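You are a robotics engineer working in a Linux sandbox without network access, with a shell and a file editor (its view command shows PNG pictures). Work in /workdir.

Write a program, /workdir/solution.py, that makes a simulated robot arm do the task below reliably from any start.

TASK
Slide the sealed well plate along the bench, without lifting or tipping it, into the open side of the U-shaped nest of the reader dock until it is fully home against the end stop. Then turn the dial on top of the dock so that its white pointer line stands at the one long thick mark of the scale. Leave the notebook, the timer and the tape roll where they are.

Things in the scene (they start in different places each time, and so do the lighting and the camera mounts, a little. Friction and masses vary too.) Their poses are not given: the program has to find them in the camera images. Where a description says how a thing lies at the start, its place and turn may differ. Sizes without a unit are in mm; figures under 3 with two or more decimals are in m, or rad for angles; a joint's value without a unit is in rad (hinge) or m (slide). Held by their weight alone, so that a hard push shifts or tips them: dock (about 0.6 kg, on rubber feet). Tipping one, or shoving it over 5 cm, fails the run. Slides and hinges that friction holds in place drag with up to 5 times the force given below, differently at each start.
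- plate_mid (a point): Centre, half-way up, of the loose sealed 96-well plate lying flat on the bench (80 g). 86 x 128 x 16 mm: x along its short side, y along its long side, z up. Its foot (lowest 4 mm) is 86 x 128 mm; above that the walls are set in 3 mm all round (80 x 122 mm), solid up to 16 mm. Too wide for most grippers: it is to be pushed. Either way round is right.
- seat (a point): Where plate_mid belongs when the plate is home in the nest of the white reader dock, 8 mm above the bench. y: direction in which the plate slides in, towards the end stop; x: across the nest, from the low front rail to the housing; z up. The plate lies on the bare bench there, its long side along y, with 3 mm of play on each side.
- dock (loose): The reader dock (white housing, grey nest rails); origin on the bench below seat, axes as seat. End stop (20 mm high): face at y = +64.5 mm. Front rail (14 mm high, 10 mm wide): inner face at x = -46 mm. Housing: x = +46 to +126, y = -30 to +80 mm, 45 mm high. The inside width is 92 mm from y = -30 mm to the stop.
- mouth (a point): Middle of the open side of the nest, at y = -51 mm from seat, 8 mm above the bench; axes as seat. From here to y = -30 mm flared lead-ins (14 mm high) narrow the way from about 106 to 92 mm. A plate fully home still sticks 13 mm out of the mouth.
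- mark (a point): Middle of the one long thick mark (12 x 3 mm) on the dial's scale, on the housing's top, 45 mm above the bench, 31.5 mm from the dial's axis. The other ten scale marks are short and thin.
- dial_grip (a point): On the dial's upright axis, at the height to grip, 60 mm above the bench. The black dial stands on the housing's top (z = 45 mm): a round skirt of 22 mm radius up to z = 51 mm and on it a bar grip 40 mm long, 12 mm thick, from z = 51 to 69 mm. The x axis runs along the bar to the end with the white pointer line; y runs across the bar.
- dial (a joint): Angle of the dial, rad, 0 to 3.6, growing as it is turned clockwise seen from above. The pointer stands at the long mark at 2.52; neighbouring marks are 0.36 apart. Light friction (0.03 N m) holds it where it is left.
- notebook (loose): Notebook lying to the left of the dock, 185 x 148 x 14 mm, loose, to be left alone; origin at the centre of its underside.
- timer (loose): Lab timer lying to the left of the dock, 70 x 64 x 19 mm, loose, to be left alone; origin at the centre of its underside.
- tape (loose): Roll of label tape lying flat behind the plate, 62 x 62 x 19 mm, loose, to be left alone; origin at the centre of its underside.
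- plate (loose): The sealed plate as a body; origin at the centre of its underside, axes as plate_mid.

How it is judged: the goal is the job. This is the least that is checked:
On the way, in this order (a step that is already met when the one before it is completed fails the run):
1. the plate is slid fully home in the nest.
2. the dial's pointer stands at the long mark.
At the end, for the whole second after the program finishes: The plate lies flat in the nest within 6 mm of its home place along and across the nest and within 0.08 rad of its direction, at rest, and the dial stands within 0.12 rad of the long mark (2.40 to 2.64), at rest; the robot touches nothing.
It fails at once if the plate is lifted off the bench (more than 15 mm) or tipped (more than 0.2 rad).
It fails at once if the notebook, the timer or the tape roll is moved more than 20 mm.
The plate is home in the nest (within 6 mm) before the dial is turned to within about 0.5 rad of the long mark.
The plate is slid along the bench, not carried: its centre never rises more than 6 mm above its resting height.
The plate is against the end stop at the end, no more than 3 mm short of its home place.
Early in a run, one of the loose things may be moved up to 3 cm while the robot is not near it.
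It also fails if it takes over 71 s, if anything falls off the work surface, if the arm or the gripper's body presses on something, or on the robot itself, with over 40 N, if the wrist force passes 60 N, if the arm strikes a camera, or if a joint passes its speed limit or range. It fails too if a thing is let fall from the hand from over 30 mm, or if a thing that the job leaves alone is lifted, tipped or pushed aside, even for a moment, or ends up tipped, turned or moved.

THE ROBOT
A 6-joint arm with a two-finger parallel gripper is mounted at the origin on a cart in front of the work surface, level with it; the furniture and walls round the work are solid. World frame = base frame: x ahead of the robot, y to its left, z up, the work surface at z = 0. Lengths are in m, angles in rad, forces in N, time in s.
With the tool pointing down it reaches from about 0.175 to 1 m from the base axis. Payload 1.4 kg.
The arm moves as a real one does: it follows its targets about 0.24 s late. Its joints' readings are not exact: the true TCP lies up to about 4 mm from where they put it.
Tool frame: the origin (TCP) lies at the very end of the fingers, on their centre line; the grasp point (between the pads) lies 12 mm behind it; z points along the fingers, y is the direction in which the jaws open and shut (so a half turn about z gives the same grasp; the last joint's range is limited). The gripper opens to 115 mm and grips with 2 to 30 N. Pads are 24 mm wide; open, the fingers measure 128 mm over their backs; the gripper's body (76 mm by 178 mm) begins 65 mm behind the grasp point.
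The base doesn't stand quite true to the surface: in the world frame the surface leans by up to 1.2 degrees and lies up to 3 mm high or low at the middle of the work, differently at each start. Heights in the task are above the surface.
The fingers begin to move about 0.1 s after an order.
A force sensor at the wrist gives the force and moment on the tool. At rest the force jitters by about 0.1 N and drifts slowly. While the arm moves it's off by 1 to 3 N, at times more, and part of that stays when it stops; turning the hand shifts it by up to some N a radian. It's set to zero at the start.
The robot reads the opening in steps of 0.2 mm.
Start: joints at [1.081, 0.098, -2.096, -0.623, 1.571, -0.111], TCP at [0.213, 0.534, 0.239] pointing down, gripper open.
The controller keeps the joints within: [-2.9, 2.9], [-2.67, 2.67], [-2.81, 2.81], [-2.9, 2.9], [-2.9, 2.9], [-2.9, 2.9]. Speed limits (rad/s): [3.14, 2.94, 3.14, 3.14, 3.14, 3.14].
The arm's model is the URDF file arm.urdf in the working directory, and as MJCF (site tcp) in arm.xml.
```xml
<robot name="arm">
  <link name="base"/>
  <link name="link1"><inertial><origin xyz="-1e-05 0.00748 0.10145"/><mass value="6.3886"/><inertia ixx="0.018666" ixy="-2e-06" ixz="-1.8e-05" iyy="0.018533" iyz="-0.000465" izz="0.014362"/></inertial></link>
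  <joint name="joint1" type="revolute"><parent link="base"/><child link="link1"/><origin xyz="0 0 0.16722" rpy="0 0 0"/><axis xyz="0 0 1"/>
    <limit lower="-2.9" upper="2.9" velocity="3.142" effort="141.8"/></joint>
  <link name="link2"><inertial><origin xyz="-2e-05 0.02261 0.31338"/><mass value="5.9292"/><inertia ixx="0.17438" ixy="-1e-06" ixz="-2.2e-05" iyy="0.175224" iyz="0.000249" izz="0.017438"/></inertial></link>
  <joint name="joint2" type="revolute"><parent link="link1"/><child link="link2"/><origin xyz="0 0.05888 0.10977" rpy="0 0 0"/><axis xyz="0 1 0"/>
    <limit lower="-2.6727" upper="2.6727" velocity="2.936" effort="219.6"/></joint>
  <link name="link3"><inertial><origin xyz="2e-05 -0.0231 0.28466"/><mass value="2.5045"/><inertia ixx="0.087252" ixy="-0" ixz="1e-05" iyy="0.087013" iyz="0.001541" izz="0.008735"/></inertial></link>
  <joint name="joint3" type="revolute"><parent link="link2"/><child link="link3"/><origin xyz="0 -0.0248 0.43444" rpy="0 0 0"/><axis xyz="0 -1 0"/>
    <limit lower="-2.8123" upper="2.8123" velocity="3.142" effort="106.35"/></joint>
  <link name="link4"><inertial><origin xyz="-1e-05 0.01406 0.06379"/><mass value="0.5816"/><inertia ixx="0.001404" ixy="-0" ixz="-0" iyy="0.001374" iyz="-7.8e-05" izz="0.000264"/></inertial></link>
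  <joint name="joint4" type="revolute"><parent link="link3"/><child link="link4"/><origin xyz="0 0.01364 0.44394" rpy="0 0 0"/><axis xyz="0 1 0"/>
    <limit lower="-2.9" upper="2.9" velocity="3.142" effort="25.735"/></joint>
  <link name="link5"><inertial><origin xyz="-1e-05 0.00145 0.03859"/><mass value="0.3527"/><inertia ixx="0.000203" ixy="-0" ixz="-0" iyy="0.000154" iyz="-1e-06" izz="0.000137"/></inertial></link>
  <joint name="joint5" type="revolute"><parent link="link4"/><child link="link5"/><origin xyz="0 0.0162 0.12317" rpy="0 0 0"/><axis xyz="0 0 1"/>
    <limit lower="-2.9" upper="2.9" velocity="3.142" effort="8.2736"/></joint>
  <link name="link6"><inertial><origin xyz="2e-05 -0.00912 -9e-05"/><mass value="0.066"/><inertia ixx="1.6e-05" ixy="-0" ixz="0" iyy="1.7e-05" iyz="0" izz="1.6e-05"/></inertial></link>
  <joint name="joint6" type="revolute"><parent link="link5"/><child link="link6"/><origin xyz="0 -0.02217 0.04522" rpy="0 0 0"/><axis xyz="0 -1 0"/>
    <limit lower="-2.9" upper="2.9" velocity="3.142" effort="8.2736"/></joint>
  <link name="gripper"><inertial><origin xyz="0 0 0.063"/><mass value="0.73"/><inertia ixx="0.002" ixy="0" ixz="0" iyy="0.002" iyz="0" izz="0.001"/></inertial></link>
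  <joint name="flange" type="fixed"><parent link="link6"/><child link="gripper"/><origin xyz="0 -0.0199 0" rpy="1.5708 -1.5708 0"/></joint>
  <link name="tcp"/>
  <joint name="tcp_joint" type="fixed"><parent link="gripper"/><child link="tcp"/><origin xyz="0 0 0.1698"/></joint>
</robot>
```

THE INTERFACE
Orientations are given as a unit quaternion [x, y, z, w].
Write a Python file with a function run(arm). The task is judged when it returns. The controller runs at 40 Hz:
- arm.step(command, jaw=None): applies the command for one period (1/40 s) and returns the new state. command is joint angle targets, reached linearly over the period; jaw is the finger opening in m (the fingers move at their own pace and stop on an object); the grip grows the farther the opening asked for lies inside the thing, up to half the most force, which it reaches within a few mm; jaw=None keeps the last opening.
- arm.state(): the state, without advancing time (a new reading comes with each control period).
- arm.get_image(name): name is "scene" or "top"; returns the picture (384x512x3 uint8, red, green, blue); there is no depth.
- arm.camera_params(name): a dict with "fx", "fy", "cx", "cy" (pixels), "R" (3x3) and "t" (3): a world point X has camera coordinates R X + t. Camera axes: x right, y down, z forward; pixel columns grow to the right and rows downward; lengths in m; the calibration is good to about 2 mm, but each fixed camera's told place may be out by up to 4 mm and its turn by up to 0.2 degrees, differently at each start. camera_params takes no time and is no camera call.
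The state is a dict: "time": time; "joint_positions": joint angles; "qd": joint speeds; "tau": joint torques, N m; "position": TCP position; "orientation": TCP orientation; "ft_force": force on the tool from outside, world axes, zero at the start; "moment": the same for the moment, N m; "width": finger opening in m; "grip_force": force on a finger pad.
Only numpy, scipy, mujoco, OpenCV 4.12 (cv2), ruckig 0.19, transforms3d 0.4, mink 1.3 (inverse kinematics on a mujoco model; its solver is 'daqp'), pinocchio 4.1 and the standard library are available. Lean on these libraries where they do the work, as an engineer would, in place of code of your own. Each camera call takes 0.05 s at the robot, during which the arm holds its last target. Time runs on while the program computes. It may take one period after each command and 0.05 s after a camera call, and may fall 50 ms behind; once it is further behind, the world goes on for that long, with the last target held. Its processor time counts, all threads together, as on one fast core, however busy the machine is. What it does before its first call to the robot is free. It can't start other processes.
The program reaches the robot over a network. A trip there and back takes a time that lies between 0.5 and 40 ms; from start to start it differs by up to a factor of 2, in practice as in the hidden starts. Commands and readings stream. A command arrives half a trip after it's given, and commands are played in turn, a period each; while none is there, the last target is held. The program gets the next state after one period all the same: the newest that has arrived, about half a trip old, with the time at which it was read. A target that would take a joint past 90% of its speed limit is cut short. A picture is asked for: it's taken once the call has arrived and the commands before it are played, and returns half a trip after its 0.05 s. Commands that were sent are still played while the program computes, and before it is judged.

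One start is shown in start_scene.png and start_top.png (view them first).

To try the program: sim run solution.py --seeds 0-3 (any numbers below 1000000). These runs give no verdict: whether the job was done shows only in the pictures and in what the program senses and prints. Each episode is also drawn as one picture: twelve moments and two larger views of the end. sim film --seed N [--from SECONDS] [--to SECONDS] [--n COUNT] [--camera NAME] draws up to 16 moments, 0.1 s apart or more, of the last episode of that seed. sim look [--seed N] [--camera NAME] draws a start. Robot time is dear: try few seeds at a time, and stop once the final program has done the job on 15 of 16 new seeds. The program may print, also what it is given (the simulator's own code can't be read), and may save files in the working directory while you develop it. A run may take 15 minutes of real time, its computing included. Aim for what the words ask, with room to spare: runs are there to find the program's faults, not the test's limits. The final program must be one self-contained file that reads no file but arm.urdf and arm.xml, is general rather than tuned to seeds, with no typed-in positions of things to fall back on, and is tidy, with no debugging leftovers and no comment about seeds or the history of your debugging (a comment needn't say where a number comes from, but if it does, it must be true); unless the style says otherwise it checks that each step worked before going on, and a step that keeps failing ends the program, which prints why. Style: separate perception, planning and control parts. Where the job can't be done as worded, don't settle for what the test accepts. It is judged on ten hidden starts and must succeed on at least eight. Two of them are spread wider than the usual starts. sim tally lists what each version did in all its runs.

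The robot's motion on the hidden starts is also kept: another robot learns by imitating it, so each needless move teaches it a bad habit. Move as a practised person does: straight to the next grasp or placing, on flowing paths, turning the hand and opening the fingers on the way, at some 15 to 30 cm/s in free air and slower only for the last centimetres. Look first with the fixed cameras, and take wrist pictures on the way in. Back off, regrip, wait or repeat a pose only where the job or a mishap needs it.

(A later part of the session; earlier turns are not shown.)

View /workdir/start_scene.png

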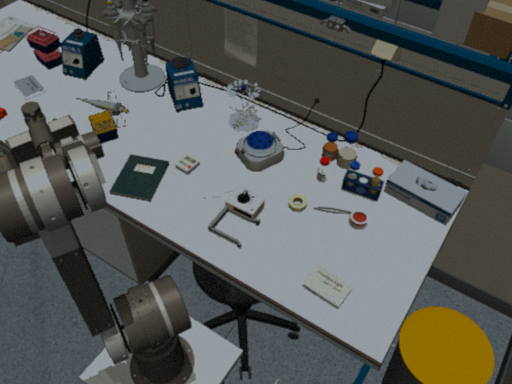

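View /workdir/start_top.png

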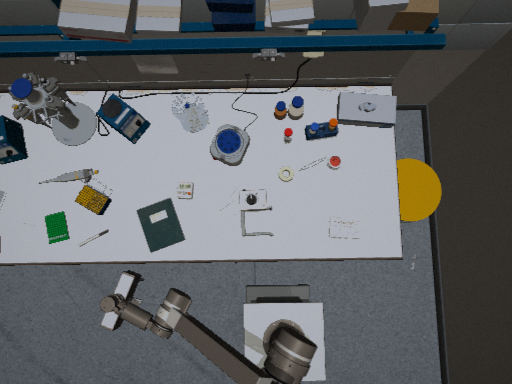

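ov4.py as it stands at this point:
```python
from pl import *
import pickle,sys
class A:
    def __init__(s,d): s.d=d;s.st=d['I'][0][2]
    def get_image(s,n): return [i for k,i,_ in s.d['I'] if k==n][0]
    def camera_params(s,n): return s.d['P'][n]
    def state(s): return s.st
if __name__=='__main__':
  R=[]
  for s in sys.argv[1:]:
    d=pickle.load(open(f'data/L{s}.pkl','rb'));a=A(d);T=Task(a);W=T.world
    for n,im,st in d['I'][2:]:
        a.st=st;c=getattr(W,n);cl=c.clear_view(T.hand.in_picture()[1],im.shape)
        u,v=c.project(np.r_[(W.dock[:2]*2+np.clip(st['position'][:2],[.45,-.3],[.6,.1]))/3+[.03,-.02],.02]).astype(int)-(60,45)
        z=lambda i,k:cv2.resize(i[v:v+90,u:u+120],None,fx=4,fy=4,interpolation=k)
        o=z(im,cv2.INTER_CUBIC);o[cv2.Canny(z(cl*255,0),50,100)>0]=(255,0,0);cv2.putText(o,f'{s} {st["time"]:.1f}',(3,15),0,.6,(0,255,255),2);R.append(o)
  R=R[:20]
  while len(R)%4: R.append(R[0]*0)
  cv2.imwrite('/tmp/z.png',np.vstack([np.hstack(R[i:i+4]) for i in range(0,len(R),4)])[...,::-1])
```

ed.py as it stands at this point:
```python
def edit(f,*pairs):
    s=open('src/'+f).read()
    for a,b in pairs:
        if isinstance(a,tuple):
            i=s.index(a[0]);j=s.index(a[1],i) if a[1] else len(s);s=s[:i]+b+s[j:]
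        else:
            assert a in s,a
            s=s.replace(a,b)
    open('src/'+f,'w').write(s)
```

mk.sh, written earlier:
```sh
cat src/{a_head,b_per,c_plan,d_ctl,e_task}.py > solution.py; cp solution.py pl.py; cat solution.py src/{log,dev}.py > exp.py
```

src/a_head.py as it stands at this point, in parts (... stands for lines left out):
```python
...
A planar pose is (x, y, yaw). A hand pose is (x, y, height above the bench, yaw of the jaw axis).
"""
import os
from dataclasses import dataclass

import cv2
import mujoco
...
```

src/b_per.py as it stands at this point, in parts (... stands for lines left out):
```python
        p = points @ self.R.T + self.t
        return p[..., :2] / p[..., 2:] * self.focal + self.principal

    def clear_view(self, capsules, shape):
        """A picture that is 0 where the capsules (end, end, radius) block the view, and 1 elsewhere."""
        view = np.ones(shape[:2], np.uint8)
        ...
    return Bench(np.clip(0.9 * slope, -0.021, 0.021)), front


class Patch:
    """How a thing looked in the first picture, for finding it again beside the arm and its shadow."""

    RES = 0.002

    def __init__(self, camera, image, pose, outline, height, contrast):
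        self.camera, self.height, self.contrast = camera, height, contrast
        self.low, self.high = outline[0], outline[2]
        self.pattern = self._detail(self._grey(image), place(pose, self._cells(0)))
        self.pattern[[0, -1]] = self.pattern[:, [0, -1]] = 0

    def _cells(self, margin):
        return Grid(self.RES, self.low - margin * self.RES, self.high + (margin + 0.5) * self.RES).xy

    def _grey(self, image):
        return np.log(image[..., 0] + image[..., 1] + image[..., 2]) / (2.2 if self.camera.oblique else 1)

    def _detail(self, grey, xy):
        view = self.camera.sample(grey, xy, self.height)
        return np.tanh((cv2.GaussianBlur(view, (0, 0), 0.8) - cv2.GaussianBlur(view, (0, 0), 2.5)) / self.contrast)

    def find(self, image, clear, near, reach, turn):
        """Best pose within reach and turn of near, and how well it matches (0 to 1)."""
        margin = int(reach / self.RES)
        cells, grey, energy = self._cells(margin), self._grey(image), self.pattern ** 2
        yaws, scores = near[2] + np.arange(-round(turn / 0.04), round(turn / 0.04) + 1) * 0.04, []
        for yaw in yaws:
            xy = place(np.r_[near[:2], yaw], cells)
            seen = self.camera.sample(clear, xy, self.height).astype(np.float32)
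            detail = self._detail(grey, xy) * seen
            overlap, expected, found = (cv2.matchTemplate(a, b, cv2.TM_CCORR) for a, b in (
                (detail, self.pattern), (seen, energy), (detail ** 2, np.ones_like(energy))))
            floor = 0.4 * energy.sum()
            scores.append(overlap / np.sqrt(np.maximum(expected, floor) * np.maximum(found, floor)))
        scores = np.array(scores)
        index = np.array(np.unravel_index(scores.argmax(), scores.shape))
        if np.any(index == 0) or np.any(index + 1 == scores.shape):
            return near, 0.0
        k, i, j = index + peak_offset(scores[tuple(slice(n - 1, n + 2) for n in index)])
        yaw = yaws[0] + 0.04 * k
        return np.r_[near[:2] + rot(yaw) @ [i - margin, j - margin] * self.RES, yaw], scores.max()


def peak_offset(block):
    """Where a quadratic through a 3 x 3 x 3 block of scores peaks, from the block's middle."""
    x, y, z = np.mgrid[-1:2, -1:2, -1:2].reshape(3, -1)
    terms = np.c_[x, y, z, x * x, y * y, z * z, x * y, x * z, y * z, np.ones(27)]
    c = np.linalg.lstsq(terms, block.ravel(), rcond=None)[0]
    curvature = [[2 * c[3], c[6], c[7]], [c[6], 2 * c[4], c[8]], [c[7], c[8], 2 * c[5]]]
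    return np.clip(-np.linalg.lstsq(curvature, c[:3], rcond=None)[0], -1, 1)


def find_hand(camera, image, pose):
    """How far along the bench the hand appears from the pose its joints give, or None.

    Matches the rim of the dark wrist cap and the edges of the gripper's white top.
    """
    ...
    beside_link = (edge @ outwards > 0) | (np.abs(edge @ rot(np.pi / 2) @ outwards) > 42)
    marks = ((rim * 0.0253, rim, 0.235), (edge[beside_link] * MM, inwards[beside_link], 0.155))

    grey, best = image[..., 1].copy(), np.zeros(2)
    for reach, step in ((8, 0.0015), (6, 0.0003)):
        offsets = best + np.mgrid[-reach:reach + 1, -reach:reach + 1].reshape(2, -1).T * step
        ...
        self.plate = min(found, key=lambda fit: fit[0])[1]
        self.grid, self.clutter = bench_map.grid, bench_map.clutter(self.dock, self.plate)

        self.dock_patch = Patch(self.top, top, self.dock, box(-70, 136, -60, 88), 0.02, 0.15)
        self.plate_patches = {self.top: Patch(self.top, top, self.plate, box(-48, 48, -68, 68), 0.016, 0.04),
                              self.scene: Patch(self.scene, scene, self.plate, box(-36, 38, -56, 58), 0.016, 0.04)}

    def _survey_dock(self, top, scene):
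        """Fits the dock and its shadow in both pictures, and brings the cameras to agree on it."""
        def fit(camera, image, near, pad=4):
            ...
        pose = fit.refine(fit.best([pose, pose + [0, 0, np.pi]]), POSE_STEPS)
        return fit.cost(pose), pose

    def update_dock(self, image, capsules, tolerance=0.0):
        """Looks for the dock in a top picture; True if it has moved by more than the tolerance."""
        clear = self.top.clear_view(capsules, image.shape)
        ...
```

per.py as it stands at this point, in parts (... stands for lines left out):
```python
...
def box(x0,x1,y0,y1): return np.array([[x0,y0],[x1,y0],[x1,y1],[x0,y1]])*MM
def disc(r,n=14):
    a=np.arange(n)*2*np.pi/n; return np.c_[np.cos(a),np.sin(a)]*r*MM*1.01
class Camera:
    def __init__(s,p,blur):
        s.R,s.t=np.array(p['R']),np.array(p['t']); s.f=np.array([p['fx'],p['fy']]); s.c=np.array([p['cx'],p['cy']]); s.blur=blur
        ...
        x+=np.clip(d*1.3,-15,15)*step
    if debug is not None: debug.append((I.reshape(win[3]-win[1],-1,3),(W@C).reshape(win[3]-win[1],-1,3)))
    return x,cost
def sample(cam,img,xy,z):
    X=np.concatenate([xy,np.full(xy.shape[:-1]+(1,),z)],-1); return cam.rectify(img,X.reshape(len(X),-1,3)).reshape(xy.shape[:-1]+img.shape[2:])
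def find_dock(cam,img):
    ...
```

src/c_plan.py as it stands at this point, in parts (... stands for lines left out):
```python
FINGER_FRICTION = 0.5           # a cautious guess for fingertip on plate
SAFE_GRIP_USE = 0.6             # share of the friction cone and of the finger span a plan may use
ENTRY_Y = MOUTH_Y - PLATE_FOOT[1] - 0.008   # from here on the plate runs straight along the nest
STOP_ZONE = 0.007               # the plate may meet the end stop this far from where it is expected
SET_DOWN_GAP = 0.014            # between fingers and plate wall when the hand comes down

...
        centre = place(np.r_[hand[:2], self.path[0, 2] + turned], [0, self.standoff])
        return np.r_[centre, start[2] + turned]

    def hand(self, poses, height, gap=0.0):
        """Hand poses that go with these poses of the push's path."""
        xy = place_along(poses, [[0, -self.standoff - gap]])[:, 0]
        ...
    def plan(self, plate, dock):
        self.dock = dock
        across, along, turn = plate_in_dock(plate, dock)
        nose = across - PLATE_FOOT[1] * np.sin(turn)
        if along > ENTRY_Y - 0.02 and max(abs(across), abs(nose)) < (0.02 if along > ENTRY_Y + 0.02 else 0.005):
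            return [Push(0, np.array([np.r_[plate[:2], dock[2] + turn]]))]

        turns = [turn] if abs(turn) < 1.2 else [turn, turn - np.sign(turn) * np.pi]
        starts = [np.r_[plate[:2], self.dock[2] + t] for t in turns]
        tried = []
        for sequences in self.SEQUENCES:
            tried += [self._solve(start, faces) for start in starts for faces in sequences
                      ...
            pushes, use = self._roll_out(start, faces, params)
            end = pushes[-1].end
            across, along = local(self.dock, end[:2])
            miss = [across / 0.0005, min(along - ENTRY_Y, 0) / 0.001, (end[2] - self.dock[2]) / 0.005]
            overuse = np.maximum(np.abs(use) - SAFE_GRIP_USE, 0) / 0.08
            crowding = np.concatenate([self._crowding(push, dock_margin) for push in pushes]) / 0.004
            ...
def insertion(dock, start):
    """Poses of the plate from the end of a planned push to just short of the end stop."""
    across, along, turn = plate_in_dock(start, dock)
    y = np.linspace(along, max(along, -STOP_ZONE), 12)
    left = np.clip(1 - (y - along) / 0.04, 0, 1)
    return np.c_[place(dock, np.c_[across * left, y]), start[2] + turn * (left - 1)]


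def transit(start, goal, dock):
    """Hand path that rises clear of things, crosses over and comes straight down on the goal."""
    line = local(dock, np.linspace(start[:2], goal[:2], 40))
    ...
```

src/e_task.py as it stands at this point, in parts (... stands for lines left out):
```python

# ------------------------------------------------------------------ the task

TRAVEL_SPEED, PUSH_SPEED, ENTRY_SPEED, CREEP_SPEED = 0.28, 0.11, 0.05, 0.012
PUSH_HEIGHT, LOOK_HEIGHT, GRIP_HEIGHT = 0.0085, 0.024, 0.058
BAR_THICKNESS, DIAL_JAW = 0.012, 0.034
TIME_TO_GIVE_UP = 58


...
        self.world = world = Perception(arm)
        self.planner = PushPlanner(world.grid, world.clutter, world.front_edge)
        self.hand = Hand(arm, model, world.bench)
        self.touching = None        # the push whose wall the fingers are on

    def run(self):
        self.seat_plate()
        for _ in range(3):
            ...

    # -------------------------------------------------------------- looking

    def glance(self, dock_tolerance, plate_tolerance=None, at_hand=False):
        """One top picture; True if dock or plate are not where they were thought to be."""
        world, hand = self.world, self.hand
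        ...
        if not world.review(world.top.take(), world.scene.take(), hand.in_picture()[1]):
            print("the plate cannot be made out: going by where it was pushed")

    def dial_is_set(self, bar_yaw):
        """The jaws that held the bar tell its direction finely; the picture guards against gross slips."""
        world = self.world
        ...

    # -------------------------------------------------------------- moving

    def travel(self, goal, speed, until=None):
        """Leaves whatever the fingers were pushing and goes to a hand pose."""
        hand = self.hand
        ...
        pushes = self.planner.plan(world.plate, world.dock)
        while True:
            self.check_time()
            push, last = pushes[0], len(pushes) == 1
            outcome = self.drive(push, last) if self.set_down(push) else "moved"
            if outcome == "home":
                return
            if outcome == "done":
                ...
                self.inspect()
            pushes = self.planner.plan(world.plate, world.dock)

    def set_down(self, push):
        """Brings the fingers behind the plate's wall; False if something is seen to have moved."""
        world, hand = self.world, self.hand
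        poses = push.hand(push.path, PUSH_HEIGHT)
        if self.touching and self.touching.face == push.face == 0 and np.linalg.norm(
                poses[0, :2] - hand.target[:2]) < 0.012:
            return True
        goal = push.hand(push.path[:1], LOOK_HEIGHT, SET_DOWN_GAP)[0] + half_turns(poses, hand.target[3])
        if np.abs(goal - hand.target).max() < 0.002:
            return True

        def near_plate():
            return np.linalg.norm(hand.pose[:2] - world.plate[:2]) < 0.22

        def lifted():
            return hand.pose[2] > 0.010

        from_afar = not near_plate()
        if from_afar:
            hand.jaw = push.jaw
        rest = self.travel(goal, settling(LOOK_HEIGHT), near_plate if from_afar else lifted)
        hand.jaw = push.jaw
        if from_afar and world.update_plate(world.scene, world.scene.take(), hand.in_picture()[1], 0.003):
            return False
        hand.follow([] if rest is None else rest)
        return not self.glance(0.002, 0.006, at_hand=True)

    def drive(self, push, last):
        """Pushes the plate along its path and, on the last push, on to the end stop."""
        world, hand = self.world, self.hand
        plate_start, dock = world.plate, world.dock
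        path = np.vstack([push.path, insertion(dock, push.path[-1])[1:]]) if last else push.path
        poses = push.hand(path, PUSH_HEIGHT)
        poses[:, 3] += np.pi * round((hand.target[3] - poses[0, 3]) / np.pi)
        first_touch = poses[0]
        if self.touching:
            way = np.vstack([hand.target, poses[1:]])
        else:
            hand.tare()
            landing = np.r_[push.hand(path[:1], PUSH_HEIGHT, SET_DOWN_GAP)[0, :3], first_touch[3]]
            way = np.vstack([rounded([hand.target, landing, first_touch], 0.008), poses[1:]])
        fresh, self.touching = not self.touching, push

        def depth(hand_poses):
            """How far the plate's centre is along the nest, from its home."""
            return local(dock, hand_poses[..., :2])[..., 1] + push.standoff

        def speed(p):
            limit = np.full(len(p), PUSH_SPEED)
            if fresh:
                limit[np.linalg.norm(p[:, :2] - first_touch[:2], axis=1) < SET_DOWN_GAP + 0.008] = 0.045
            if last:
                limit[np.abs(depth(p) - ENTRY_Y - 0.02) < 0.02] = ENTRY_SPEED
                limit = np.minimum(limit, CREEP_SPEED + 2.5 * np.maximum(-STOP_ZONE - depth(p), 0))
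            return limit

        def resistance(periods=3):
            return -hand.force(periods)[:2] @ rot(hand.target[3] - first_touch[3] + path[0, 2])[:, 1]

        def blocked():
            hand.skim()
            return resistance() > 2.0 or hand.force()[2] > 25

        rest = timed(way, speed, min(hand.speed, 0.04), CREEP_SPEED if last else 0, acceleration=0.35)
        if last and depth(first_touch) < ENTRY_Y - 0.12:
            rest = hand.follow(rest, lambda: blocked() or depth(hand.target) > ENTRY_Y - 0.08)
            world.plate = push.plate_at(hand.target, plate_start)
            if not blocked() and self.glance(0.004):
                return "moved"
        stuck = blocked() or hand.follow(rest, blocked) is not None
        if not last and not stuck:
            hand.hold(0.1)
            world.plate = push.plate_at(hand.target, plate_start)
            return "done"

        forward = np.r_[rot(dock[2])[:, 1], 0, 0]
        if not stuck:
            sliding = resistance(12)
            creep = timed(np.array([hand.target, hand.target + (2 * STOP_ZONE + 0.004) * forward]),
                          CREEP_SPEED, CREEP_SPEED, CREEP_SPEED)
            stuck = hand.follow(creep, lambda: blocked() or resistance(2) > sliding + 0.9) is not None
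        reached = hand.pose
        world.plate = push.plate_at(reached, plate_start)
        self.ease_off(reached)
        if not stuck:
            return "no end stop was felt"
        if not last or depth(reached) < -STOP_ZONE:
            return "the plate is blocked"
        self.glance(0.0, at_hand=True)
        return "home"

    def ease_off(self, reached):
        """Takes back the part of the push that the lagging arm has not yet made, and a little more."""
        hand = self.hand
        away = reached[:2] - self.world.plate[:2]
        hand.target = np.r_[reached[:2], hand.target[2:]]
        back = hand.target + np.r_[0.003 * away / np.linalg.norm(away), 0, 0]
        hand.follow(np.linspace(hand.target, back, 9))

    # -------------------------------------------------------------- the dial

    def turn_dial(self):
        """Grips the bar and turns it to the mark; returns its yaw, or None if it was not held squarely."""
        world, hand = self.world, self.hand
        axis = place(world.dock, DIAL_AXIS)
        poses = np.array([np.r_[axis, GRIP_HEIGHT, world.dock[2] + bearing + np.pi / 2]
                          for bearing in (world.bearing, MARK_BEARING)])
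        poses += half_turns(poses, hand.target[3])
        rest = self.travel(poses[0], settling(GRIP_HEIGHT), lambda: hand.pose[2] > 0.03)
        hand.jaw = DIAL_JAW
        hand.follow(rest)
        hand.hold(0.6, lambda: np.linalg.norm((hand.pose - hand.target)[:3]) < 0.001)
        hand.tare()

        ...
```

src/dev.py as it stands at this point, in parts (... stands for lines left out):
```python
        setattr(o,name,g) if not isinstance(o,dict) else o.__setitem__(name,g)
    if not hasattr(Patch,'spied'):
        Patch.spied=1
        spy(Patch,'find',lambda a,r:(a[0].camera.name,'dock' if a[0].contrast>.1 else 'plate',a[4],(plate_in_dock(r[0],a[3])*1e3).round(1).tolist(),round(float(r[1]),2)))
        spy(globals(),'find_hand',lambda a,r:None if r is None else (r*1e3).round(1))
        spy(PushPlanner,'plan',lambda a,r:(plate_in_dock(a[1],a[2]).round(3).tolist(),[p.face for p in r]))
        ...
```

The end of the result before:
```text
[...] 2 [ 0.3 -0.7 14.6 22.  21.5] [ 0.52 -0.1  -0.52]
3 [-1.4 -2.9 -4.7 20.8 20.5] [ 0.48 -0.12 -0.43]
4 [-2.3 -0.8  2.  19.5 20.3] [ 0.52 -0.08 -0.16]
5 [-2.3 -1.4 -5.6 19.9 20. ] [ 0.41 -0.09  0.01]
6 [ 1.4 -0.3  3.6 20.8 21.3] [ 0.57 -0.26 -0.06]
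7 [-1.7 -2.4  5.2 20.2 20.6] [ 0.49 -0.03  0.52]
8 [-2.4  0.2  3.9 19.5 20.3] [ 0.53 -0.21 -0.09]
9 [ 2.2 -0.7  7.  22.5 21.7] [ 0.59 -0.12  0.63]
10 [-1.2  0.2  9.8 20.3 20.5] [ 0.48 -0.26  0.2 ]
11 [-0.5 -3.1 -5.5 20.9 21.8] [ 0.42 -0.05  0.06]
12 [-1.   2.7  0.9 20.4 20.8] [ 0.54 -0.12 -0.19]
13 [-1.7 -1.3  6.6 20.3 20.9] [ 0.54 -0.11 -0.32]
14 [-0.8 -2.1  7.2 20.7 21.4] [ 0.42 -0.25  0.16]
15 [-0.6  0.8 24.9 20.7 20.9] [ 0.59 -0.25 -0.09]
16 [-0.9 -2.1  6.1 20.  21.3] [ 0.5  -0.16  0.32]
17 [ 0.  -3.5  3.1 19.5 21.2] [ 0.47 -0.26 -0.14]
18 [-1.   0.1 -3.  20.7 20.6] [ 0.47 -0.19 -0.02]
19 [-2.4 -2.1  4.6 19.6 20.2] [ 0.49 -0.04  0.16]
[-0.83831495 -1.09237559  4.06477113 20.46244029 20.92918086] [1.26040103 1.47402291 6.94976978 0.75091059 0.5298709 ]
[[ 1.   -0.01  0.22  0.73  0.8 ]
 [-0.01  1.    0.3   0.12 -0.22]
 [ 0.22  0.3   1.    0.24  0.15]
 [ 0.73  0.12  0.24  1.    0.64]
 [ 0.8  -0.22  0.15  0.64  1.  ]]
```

```bash
cd /workdir; cat > t11.py <<'E'
from ov4 import *
for s in sys.argv[1:]:
    d=pickle.load(open(f'data/L{s}.pkl','rb'));a=A(d);T=Task(a);W=T.world;H=T.hand;p0=W.plate.copy()
    def take(c,im): a.get_image=lambda n:im;return c.take()
    top0=take(W.top,d['I'][0][1]);inner=Patch(W.top,top0,p0,box(-36,38,-56,58),.016,.04)
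    for n,im,st in d['I'][2:]:
        if n!='top' or st['position'][2]>.05: continue
        a.st=st;im=take(W.top,im);pose,caps=H.in_picture();W.update_dock(im,caps);o=find_hand(W.top,im,pose)
        if o is None: continue
        yaw=wrap(pose[3],np.pi)
        if abs(yaw)>.8: continue
        pred=np.r_[place(np.r_[pose[:2]+o,yaw],[0,.073+(.014 if pose[2]>.015 else 0)]),yaw];cl=W.top.clear_view(caps,im.shape)
        r=[P.find(im,cl,pred,.012,.08) for P in(W.plate_patches[W.top],inner)]
        print(s,round(st['time'],1),round(pose[2],3),(plate_in_dock(pred,W.dock)*1e3).round(1),[((plate_in_dock(x,pred)*1e3).round(1).tolist(),round(float(m),2)) for x,m in r])
E
python t11.py 0 1 2 3 10
```

```text
0 9.0 0.039 [  12.1 -199.7  318.5] [([1.4, -0.9, -28.2], 0.75), ([1.4, -0.7, -28.0], 0.82)]
0 14.2 0.009 [ 3.7 -0.9 41. ] [([0.4, -0.0, -3.2], 0.39), ([0.1, -0.8, -2.2], 0.69)]
1 5.5 0.037 [-120.6 -459.9 -520.3] [([4.8, -4.4, 1.6], 0.69), ([4.8, -5.0, -7.1], 0.6)]
1 9.2 0.008 [ -16.8 -225.1 -199.9] [([0.9, -0.6, 10.6], 0.6), ([1.0, -0.5, 12.1], 0.54)]
1 13.2 0.008 [0.3 0.4 1.8] [([-0.1, 1.5, -27.2], 0.43), ([1.0, -2.6, 0.0], 0.61)]
2 4.6 0.038 [   9.9 -328.7 -357.8] [([1.8, -1.0, 4.5], 0.93), ([1.7, -0.2, -0.6], 0.94)]
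2 7.2 0.008 [  20.7 -225.6   71.7] [([1.8, 3.4, -15.0], 0.8), ([2.0, 3.2, -9.4], 0.91)]
2 14.3 0.037 [   1.4 -108.    11.7] [([0.2, -4.9, -0.6], 0.73), ([0.4, -4.0, -3.0], 0.91)]
2 21.0 0.037 [  -1.7 -103.5    3.5] [([0.6, -4.4, 2.1], 0.72), ([0.8, -3.1, -9.8], 0.89)]
2 24.7 0.009 [ 1.1 -0.5 37.8] [([0.2, -8.5, 13.0], 0.33), ([-0.7, -1.1, 0.0], 0.73)]
3 9.0 0.037 [ -11.9 -216.7 -121.2] [([-2.0, 2.2, -21.6], 0.61), ([-1.8, 3.2, -33.3], 0.62)]
3 14.2 0.009 [ 0.5  1.3 24.5] [([-5.5, 2.7, -11.8], 0.54), ([-4.0, 0.9, 20.4], 0.65)]
10 5.4 0.036 [  45.  -424.6  354. ] [([-0.0, -3.2, -6.4], 0.51), ([0.0, -3.9, 4.0], 0.49)]
10 9.0 0.008 [   2.9 -225.3   56.7] [([-1.0, 0.8, 28.2], 0.52), ([-0.7, 2.1, 31.8], 0.59)]
10 12.9 0.008 [ 0.4 -0.  10.3] [([4.2, -0.4, -37.3], 0.44), ([2.4, -0.5, 2.3], 0.5)]
```

```bash
cd /workdir; cat > t12.py <<'E'
from ov4 import *
R=[]
for s in sys.argv[1:]:
    d=pickle.load(open(f'data/L{s}.pkl','rb'));a=A(d);T=Task(a);W=T.world;H=T.hand
    def take(c,im): a.get_image=lambda n:im;return c.take()
    tops=[x for x in d['I'] if x[0]=='top'];ps=[]
    for n,im,st in tops[-3:]:
        a.st=st;im=take(W.top,im);W.update_dock(im,H.in_picture()[1]);W.update_dock(im,H.in_picture()[1]);ps.append(W.dock)
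    pl=np.r_[ps[2][:2],ps[2][2]+.02];out=[]
    for c,im in((W.top,im),(W.scene,take(W.scene,d['I'][-1][1]))):
        m=lambda p:dock_model(c,p[:3],MARK_BEARING,W.sun,p[3:]);x=np.r_[ps[2],pl];x=ModelFit(c,im,m,m(x)).refine(x,POSE_STEPS*2,10)
        out+=[plate_in_dock(x[:3],ps[0]),plate_in_dock(x[3:],x[:3])]
    print(s,[(o*1e3).round(1).tolist() for o in[plate_in_dock(p,ps[0]) for p in ps[1:]]+out])
    u,v=W.top.project(np.r_[place(ps[0],[.035,.0]),0]).astype(int)-32
    R.append(np.hstack([cv2.resize(np.dstack([tops[-3][1][...,1],t[1][...,1],t[1][...,1]])[v:v+64,u:u+64],None,fx=7,fy=7,interpolation=cv2.INTER_CUBIC) for t in tops[-2:]]))
cv2.imwrite('/tmp/z.png',np.vstack([np.hstack(R[i:i+2]) for i in range(0,len(R),2)]))
E
python t12.py 0 1 2 3
```

View /tmp/z.png

```text
0 [[-1.8, 2.1, -40.0], [-0.6, 1.6, -53.8], [-0.5, 1.1, -41.2], [-1.0, -0.3, 0.3], [-0.6, 1.7, -57.9], [0.4, -0.0, 20.4]]
1 [[0.2, 0.6, -0.2], [-0.5, 1.1, -24.9], [-0.5, 1.0, -21.7], [0.1, -1.2, 12.3], [-0.7, 1.0, -26.5], [1.1, 0.3, 5.7]]
2 [[0.2, 2.0, -2.1], [-0.1, 3.5, -47.2], [0.0, 2.2, -35.5], [-1.4, 0.3, 4.1], [-0.1, 4.1, -48.5], [-0.5, -0.5, 22.4]]
3 [[-0.3, 1.4, -10.8], [-1.4, 0.6, -51.6], [-1.7, 0.9, -48.9], [-5.3, -1.7, 20.7], [-1.4, 0.3, -49.6], [-5.1, 0.5, 35.7]]
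```

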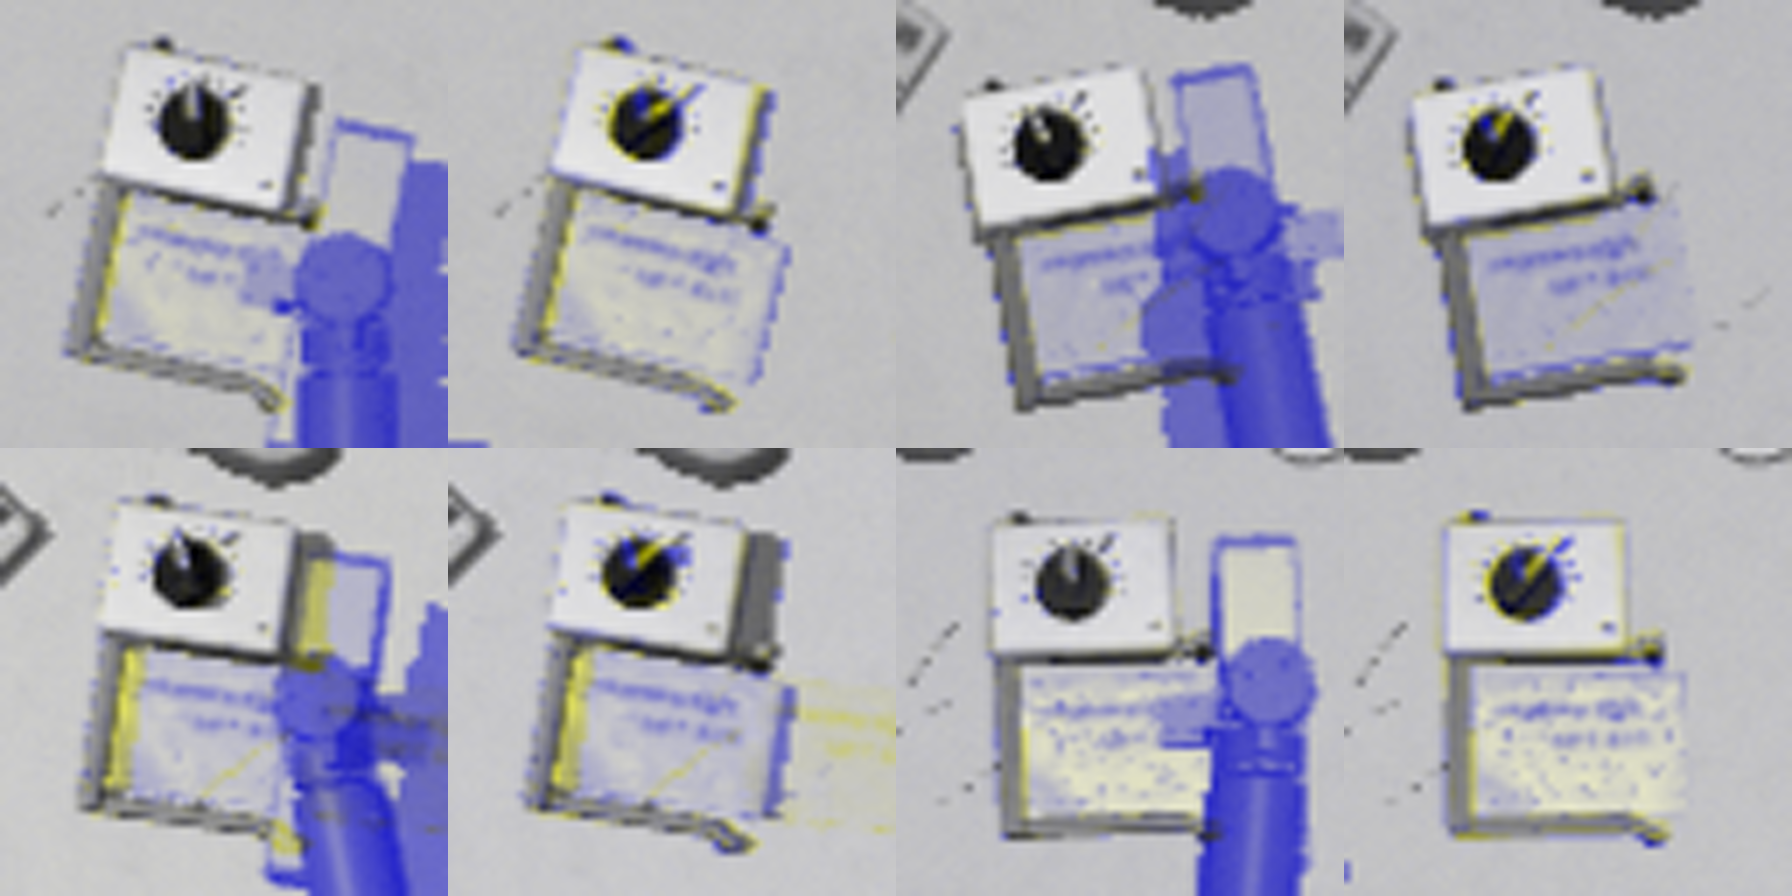

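```bash
cd /workdir; python - <<'E'
from ed import edit
edit('a_head.py',("from dataclasses import dataclass\n","from collections import namedtuple\nfrom dataclasses import dataclass\n"),("import os\n",""))
edit('b_per.py',
(("    def clear_view","    def sample"),'''    def view(self, image, capsules):
        """A picture along with what in it is not hidden by the capsules (end, end, radius)."""
        clear = np.ones(image.shape[:2], np.uint8)
        for a, b, radius in capsules:
            ends = np.array([a, b])
            width = 2 * radius * self.focal[0] / (ends @ self.R[2] + self.t[2]).min()
            cv2.line(clear, *np.round(self.project(ends)).astype(int).tolist(), 0, int(width) + 2)
        return View(self, image, clear)

'''),
("class Camera:",'View = namedtuple("View", "camera image clear")\n\n\nclass Camera:'),
(("class Patch:","def find_hand"),'''class Patch:
    """How a thing looked in the first picture, for finding it again beside the arm and its shadow."""

    RES, TURN_STEP = 0.002, 0.04

    def __init__(self, camera, image, pose, outline, height, contrast, ignored=()):
        self.camera, self.height, self.contrast = camera, height, contrast
        self.low, self.high = outline[0], outline[2]
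        grid = self._grid(0)
        self.used = (~grid.mask(ignored)).astype(np.float32)
        self.pattern = self._detail(self._grey(image), place(pose, self._grid(8).xy))[8:-8, 8:-8] * self.used

    def _grid(self, margin):
        return Grid(self.RES, self.low - margin * self.RES, self.high + (margin + 0.5) * self.RES)

    def _grey(self, image):
        return np.log(image[..., 0] + image[..., 1] + image[..., 2]) / (2.2 if self.camera.oblique else 1)

    def _detail(self, grey, xy):
        flat = self.camera.sample(grey, xy, self.height)
        return np.tanh((cv2.GaussianBlur(flat, (0, 0), 0.8) - cv2.GaussianBlur(flat, (0, 0), 2.5)) / self.contrast)

    def find(self, view, near, reach, turn):
        """Best pose within reach and turn of near, and how well it matches (0 to 1)."""
        margin, turns = int(reach / self.RES), round(turn / self.TURN_STEP)
        cells, grey, energy = self._grid(margin).xy, self._grey(view.image), self.pattern ** 2
        floor = 0.4 * energy.sum()
        peaks = []
        for yaw in near[2] + np.arange(-turns, turns + 1) * self.TURN_STEP:
            xy = place(np.r_[near[:2], yaw], cells)
            seen = self.camera.sample(view.clear, xy, self.height).astype(np.float32)
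            detail = self._detail(grey, xy) * seen
            overlap, expected, found = (cv2.matchTemplate(a, b, cv2.TM_CCORR) for a, b in (
                (detail, self.pattern), (seen, energy), (detail ** 2, self.used)))
            score = overlap / np.sqrt(np.maximum(expected, floor) * np.maximum(found, floor))
            i, j = np.unravel_index(score.argmax(), score.shape)
            (row, across), (column, along) = summit(score[:, j]), summit(score[i])
            position = near[:2] + rot(yaw) @ [row - margin, column - margin] * self.RES
            peaks.append([*position, yaw, max(across + along - score[i, j], 0)])
        peaks = np.array(peaks)
        index, match = summit(peaks[:, 3])
        return np.array([np.interp(index, range(len(peaks)), column) for column in peaks.T[:3]]), match


def summit(values):
    """Place and height of the top of a row of scores; the height is 0 if the top lies at an end."""
    i = int(values.argmax())
    if i in (0, len(values) - 1):
        return i, 0.0
    before, top, after = values[i - 1:i + 2]
    shift = 0.5 * (after - before) / max(2 * top - before - after, 1e-9)
    return i + shift, top + 0.25 * (after - before) * shift


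'''),
("def find_hand(camera, image, pose):","def find_hand(view, pose):"),
("grey, best = image[..., 1].copy(), np.zeros(2)","camera, grey, best = view.camera, view.image[..., 1].copy(), np.zeros(2)"),
(("        self.dock_patch =","    def _survey_dock"),'''        changing = [box(-48, 46, -70, 68), disc(17) + DIAL_AXIS]
        self.dock_patch = Patch(self.top, top, self.dock, box(-70, 136, -60, 88), 0.02, 0.15, changing)
        self.plate_patches = {camera: Patch(camera, image, self.plate, box(-36, 38, -56, 58), 0.016, 0.04)
                              for camera, image in ((self.top, top), (self.scene, scene))}

'''),
(("    def update_dock",None),'''    def update_dock(self, view, tolerance=0.0):
        """Looks for the dock from above; True if it has moved by more than the tolerance."""
        for reach, turn in ((0.010, 0.08), (0.05, 0.24)):
            pose, match = self.dock_patch.find(view, self.dock, reach, turn)
            if match > 0.6:
                break
        moved = match > 0.45 and apart(pose, self.dock) > tolerance
        if moved:
            self.dock = pose
        return moved

    def find_plate(self, view, near, *wider):
        """The plate's pose close to near, or else within a wider (reach, turn); None if not made out."""
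        for reach, turn in ((0.012, 0.08), *wider):
            pose, match = self.plate_patches[view.camera].find(view, near, reach, turn)
            if match > 0.5:
                return pose
        return None

    def update_plate(self, view, tolerance):
        """True if the plate is seen more than the tolerance away from where it was thought to be."""
        pose = self.find_plate(view, self.plate, (0.04, 0.2))
        moved = pose is not None and apart(pose, self.plate) > tolerance
        if moved:
            self.plate = pose
        return moved

    def review(self, top, scene):
        """Finds dock, pointer and plate anew with the arm out of the way; False if the plate is not seen."""
        self.update_dock(top)
        self.bearing = find_pointer(self.top, top.image, self.dock)
        for view in (scene, top):
            plate = self.find_plate(view, self.plate, (0.09, 1.0))
            if plate is not None:
                self.plate = plate
                return True
        return False

'''))
edit('c_plan.py',
("STOP_ZONE = 0.007  ","ENTRY_X = -0.0035               # a rubber foot of the dock juts into the lead-in on the housing's side\nHOME_X = -0.0015\nSTOP_ZONE = 0.005  "),
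("[across / 0.0005,","[(across - ENTRY_X) / 0.0005,"),
(("        nose = across","        turns = [turn]"),'''        nose = across - PLATE_FOOT[1] * np.sin(turn)
        inside = along > ENTRY_Y + 0.016 and abs(across) < 0.02 and abs(turn) < 0.3
        lined_up = along > ENTRY_Y - 0.02 and abs(nose - ENTRY_X) < 0.0035 and abs(turn) < 0.1
        if inside or lined_up:
            return [Push(0, np.array([np.r_[plate[:2], dock[2] + turn]]))]

'''),
(("    y = np.linspace(along","def transit"),'''    y = np.linspace(along, max(along, -STOP_ZONE), 20)
    centred = np.clip((y - max(along, ENTRY_Y + 0.02)) / 0.04, 0, 1)
    return np.c_[place(dock, np.c_[across + (HOME_X - across) * centred, y]), start[2] - turn * centred]


def steered(poses, dock, slip, entry):
    """Hand poses eased sideways, so that a plate lying off-centre by slip still enters the nest true."""
    run = local(dock, poses[:, :2])[:, 1]
    share = np.clip((run - run[0]) / max(entry - run[0], 0.03), 0, 1)
    return poses - np.outer(share * slip, np.r_[rot(dock[2])[:, 0], 0, 0])


'''))
edit('e_task.py',
("0.28, 0.11, 0.05, 0.012","0.28, 0.11, 0.05, 0.010"),
("        self.touching = None        # the push whose wall the fingers are on\n","        self.touching = None        # the push whose wall the fingers are on\n        self.slip = 0.0             # how far the plate lies to the right of the middle of the fingers\n"),
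(("    def glance","    def dial_is_set"),'''    def look(self, camera):
        image = camera.take()
        pose, capsules = self.hand.in_picture()
        return camera.view(image, capsules), pose

    def look_at_hand(self):
        """A top picture, from which the hand's own position is corrected as well."""
        view, pose = self.look(self.world.top)
        offset = find_hand(view, pose)
        if offset is not None:
            self.hand.correct(offset)
        return view

    def measure_slip(self, view, expected):
        seen = self.world.find_plate(view, expected)
        if seen is not None:
            self.slip = local(self.world.dock, seen[:2])[0] - local(self.world.dock, expected[:2])[0]
        return seen

    def inspect(self):
        """Clears the cameras' view, then finds dock, dial and plate anew."""
        world = self.world
        self.travel(viewpoint(world.dock, self.hand.target), TRAVEL_SPEED)
        if not world.review(self.look(world.top)[0], self.look(world.scene)[0]):
            print("the plate cannot be made out: going by where it was pushed")

'''),
(("    def set_down","    def ease_off"),'''    def set_down(self, push):
        """Brings the fingers behind the plate's wall; False if something is seen to have moved."""
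        world, hand = self.world, self.hand
        poses = push.hand(push.path, PUSH_HEIGHT)
        if self.touching and self.touching.face == push.face == 0 and np.linalg.norm(
                poses[0, :2] - hand.target[:2]) < 0.003:
            return True
        goal = push.hand(push.path[:1], LOOK_HEIGHT, SET_DOWN_GAP)[0] + half_turns(poses, hand.target[3])
        if np.linalg.norm((goal - hand.target) * [1, 1, 1, 0.05]) < 0.007:
            return True

        def near_plate():
            return np.linalg.norm(hand.pose[:2] - world.plate[:2]) < 0.22

        from_afar = not near_plate()
        rest = self.travel(goal, settling(LOOK_HEIGHT), push.jaw, near_plate if from_afar else None)
        if from_afar and world.update_plate(self.look(world.scene)[0], 0.003):
            return False
        if rest is not None:
            hand.follow(rest)

        view = self.look_at_hand()
        self.slip = 0.0
        seen = self.measure_slip(view, world.plate)
        moved = (seen is None or apart(seen, world.plate) > 0.008) and world.update_plate(view, 0.008)
        if moved:
            self.slip = 0.0
        return not (world.update_dock(view, 0.002) or moved)

    def push_poses(self, push, path, last):
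        """Timed hand poses from where the hand is, onto the plate's wall and along a path."""
        hand, dock = self.hand, self.world.dock
        poses = push.hand(path, PUSH_HEIGHT)
        poses[:, 3] += np.pi * round((hand.target[3] - poses[0, 3]) / np.pi)
        lead_in = hand.target
        if not self.touching:
            landing = np.r_[push.hand(path[:1], PUSH_HEIGHT, SET_DOWN_GAP)[0, :3], poses[0, 3]]
            lead_in = rounded([hand.target, landing, poses[0]], 0.008)

        def speed(p):
            limit = np.full(len(p), PUSH_SPEED)
            if not self.touching:
                limit[:np.linalg.norm(p - poses[0], axis=1).argmin() + 6] = 0.045
            if last:
                depth = push.depth(p, dock)
                limit[np.abs(depth - ENTRY_Y - 0.016) < 0.018] = ENTRY_SPEED
                limit = np.minimum(limit, CREEP_SPEED + 3.5 * np.maximum(-STOP_ZONE - depth, 0))
            return limit

        return timed(np.vstack([lead_in, poses[1:]]), speed, min(hand.speed, 0.04),
                     CREEP_SPEED if last else 0, acceleration=0.35)

    def resistance(self, periods=3):
        """How hard the plate presses back on the fingers."""
        ahead = rot(self.hand.target[3])[:, 1]
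        return abs(self.hand.force(periods)[:2] @ ahead)

    def blocked(self):
        self.hand.skim()
        return self.resistance() > 2.0 or self.hand.force()[2] > 25

    def push_across(self, push):
        """A push that only makes ready for the next one."""
        hand, start = self.hand, self.world.plate
        poses = self.push_poses(push, push.path, last=False)
        self.start_touching(push)
        if hand.follow(poses, self.blocked) is not None:
            self.ease_off(push, start)
            return "the plate is blocked"
        hand.hold(0.1)
        self.world.plate = push.plate_at(hand.target, start)
        return "done"

    def push_home(self, push):
        """The last push: to the mouth, along the nest, and gently on until the end stop is felt."""
        world, hand = self.world, self.hand
        start, dock = world.plate, world.dock
        poses = self.push_poses(push, np.vstack([push.path, insertion(dock, push.path[-1])[1:]]), last=True)
        self.start_touching(push)

        if push.depth(poses[0], dock) < ENTRY_Y - 0.12:
            poses = hand.follow(poses, lambda: self.blocked() or push.depth(hand.target, dock) > ENTRY_Y - 0.06)
            if not self.blocked():
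                view, pose = self.look(world.top)
                self.measure_slip(view, push.plate_at(pose, start))
                if world.update_dock(view, 0.003):
                    world.plate = push.plate_at(hand.target, start)
                    return "moved"
        poses = steered(poses, dock, self.slip, ENTRY_Y - push.standoff)
        stopped = self.blocked() or hand.follow(poses, self.blocked) is not None

        if not stopped:
            sliding = self.resistance(12)
            beyond = hand.target + np.r_[rot(dock[2]) @ [0, 2 * STOP_ZONE + 0.006], 0, 0]
            creep = timed(np.array([hand.target, beyond]), CREEP_SPEED, CREEP_SPEED, CREEP_SPEED)
            stopped = hand.follow(creep, lambda: self.blocked() or self.resistance(2) > sliding + 0.8) is not None
        depth = push.depth(hand.pose, dock)
        self.ease_off(push, start)
        if not stopped:
            return "no end stop was felt"
        if depth < -STOP_ZONE - 0.002:
            return "the plate is blocked"
        world.update_dock(self.look_at_hand())
        return "home"

    def start_touching(self, push):
        if not self.touching:
            self.hand.tare()
        self.touching = push

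'''),
(("    def ease_off","    # ------"),'''    def ease_off(self, push, start):
        """Takes back the part of the push that the lagging arm has not yet made, and a little more."""
        hand = self.hand
        reached = np.r_[hand.pose[:2], hand.target[2], hand.target[3] + wrap(hand.pose[3] - hand.target[3])]
        self.world.plate = push.plate_at(reached, start)
        hand.follow(np.linspace(reached, self.backed_off(reached, 0.003), 9))

'''),
('''            push, last = pushes[0], len(pushes) == 1
            outcome = self.drive(push, last) if self.set_down(push) else "moved"
''','''            drive = self.push_home if len(pushes) == 1 else self.push_across
            outcome = drive(pushes[0]) if self.set_down(pushes[0]) else "moved"
'''),
(("    def travel(","    # ------"),'''    def backed_off(self, pose, distance):
        away = pose[:2] - self.world.plate[:2]
        return pose + np.r_[distance * away / np.linalg.norm(away), 0, 0]

    def travel(self, goal, speed, jaw=None, until=None):
        """Leaves the plate, if the fingers were on it, and goes to a hand pose, setting the jaws on the way."""
        hand = self.hand
        start = self.backed_off(hand.target, 0.008) if self.touching else hand.target
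        path = rounded([hand.target, *transit(start, goal, self.world.dock)], 0.06)
        poses = timed(path, speed, 0 if self.touching else hand.speed, 0.03)
        self.touching = None

        def on_the_way():
            if jaw is not None and hand.pose[2] > LOOK_HEIGHT:
                hand.jaw = jaw
            return until is not None and until()

        return hand.follow(poses, on_the_way)

'''),
("""        rest = self.travel(poses[0], settling(GRIP_HEIGHT), lambda: hand.pose[2] > 0.03)
        hand.jaw = DIAL_JAW
        hand.follow(rest)
""","        self.travel(poses[0], settling(GRIP_HEIGHT), DIAL_JAW)\n"),
("(world.bearing, MARK_BEARING)])","(world.bearing, MARK_BEARING - TURN_LEAD)])"),
("TIME_TO_GIVE_UP = 58","TURN_LEAD = 0.02                # the dial's friction takes the dock along a little\nTIME_TO_GIVE_UP = 58"))
edit('c_plan.py',("    def hand(self, poses",'''    def depth(self, hand, dock):
        """Where along the nest, from its home, the plate's centre is for hand poses that push it in."""
        return local(dock, hand[..., :2])[..., 1] + self.standoff

    def hand(self, poses'''))
edit('dev.py',("a[4],(plate_in_dock(r[0],a[3])","a[3],(plate_in_dock(r[0],a[2])"))
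E
bash mk.sh
cat > t12.py <<'E'
from ov4 import *
for s in sys.argv[1:]:
    d=pickle.load(open(f'data/L{s}.pkl','rb'));a=A(d);T=Task(a);W=T.world;H=T.hand;o=[]
    for n,im,st in [x for x in d['I'][2:] if x[0]=='top']:
        a.st=st;a.get_image=lambda n:im;v,pose=T.look(W.top);p=W.dock;W.update_dock(v);o.append((plate_in_dock(W.dock,p)*1e3).round(1).tolist()+[round(float(W.dock_patch.find(v,W.dock,.01,.08)[1]),2)])
        yaw=wrap(pose[3],np.pi)
        if pose[2]<.05 and abs(yaw)<.8:
            pred=np.r_[place(np.r_[pose[:2]+find_hand(v,pose),yaw],[0,.073+(.014 if pose[2]>.015 else 0)]),yaw];x,m=W.plate_patches[W.top].find(v,pred,.012,.08);print('   plate',(plate_in_dock(x,pred)*1e3).round(1),round(m,2))
    print(s,o)
E
python t12.py 0 1 2 3 9 10
```

```text
   plate [  1.4  -0.9 -28.3] 0.85
   plate [ -0.2  -0.6 -10.8] 0.73
0 [[-0.1, 0.1, -1.2, 1.0], [-0.0, 0.0, -0.5, 1.0], [-0.0, 1.1, -5.9, 0.97], [-0.3, -0.4, -36.6, 0.89]]
   plate [ 4.8 -4.8 -0.2] 0.73
   plate [ 0.8 -0.7 14.9] 0.63
   plate [ 0.5 -1.2 -8.6] 0.67
1 [[-0.0, -0.1, 0.5, 1.0], [-0.0, 0.0, -0.5, 1.0], [-0.2, 0.5, -1.1, 0.94], [-0.5, 0.7, -21.1, 0.89]]
   plate [ 1.7 -0.7 -0.1] 0.99
   plate [ 2.   3.  -9.6] 0.92
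   plate [ 0.3 -4.4  0.1] 0.91
   plate [ 0.8 -3.5 -3.9] 0.92
   plate [-0.5 -3.8  7.3] 0.63
2 [[4.7, 28.4, 2.4, 0.95], [0.0, 0.1, -0.7, 0.95], [1.6, 4.8, 16.0, 0.92], [-0.3, 2.1, -23.7, 0.93], [1.3, 2.7, 5.1, 0.95], [-0.1, -0.1, 0.1, 0.95], [-0.0, 1.3, -3.7, 0.95], [0.2, 0.2, -25.5, 0.83]]
   plate [ -2.    2.3 -26.5] 0.64
   plate [-4.3  1.2 11.1] 0.77
3 [[-0.1, 0.0, -0.4, 1.0], [-0.0, 0.0, -0.0, 1.0], [-0.4, 1.2, -7.2, 0.97], [-1.1, -0.8, -40.0, 0.88]]
   plate [ -0.2  -2.4 -30.7] 0.79
   plate [ -0.1  -0.9 -14.1] 0.8
9 [[-0.1, 0.0, -0.3, 1.0], [0.0, -0.0, 0.1, 1.0], [-0.1, 0.9, -6.2, 0.95], [0.2, 0.1, -7.8, 0.91], [-0.8, -1.8, -8.2, 0.9], [-0.9, -1.9, -6.3, 0.88]]
   plate [ 0.  -3.4 -0.4] 0.53
   plate [-0.7  1.5 32.6] 0.62
   plate [  2.4  -0.4 -11.6] 0.56
10 [[-15.3, 7.6, 0.9, 0.92], [-0.0, 0.0, 0.1, 0.91], [0.0, 1.3, -5.5, 0.88], [-0.3, 0.1, -33.2, 0.89], [-1.0, -3.4, 4.2, 0.88], [-1.4, -2.8, 1.5, 0.87]]
```

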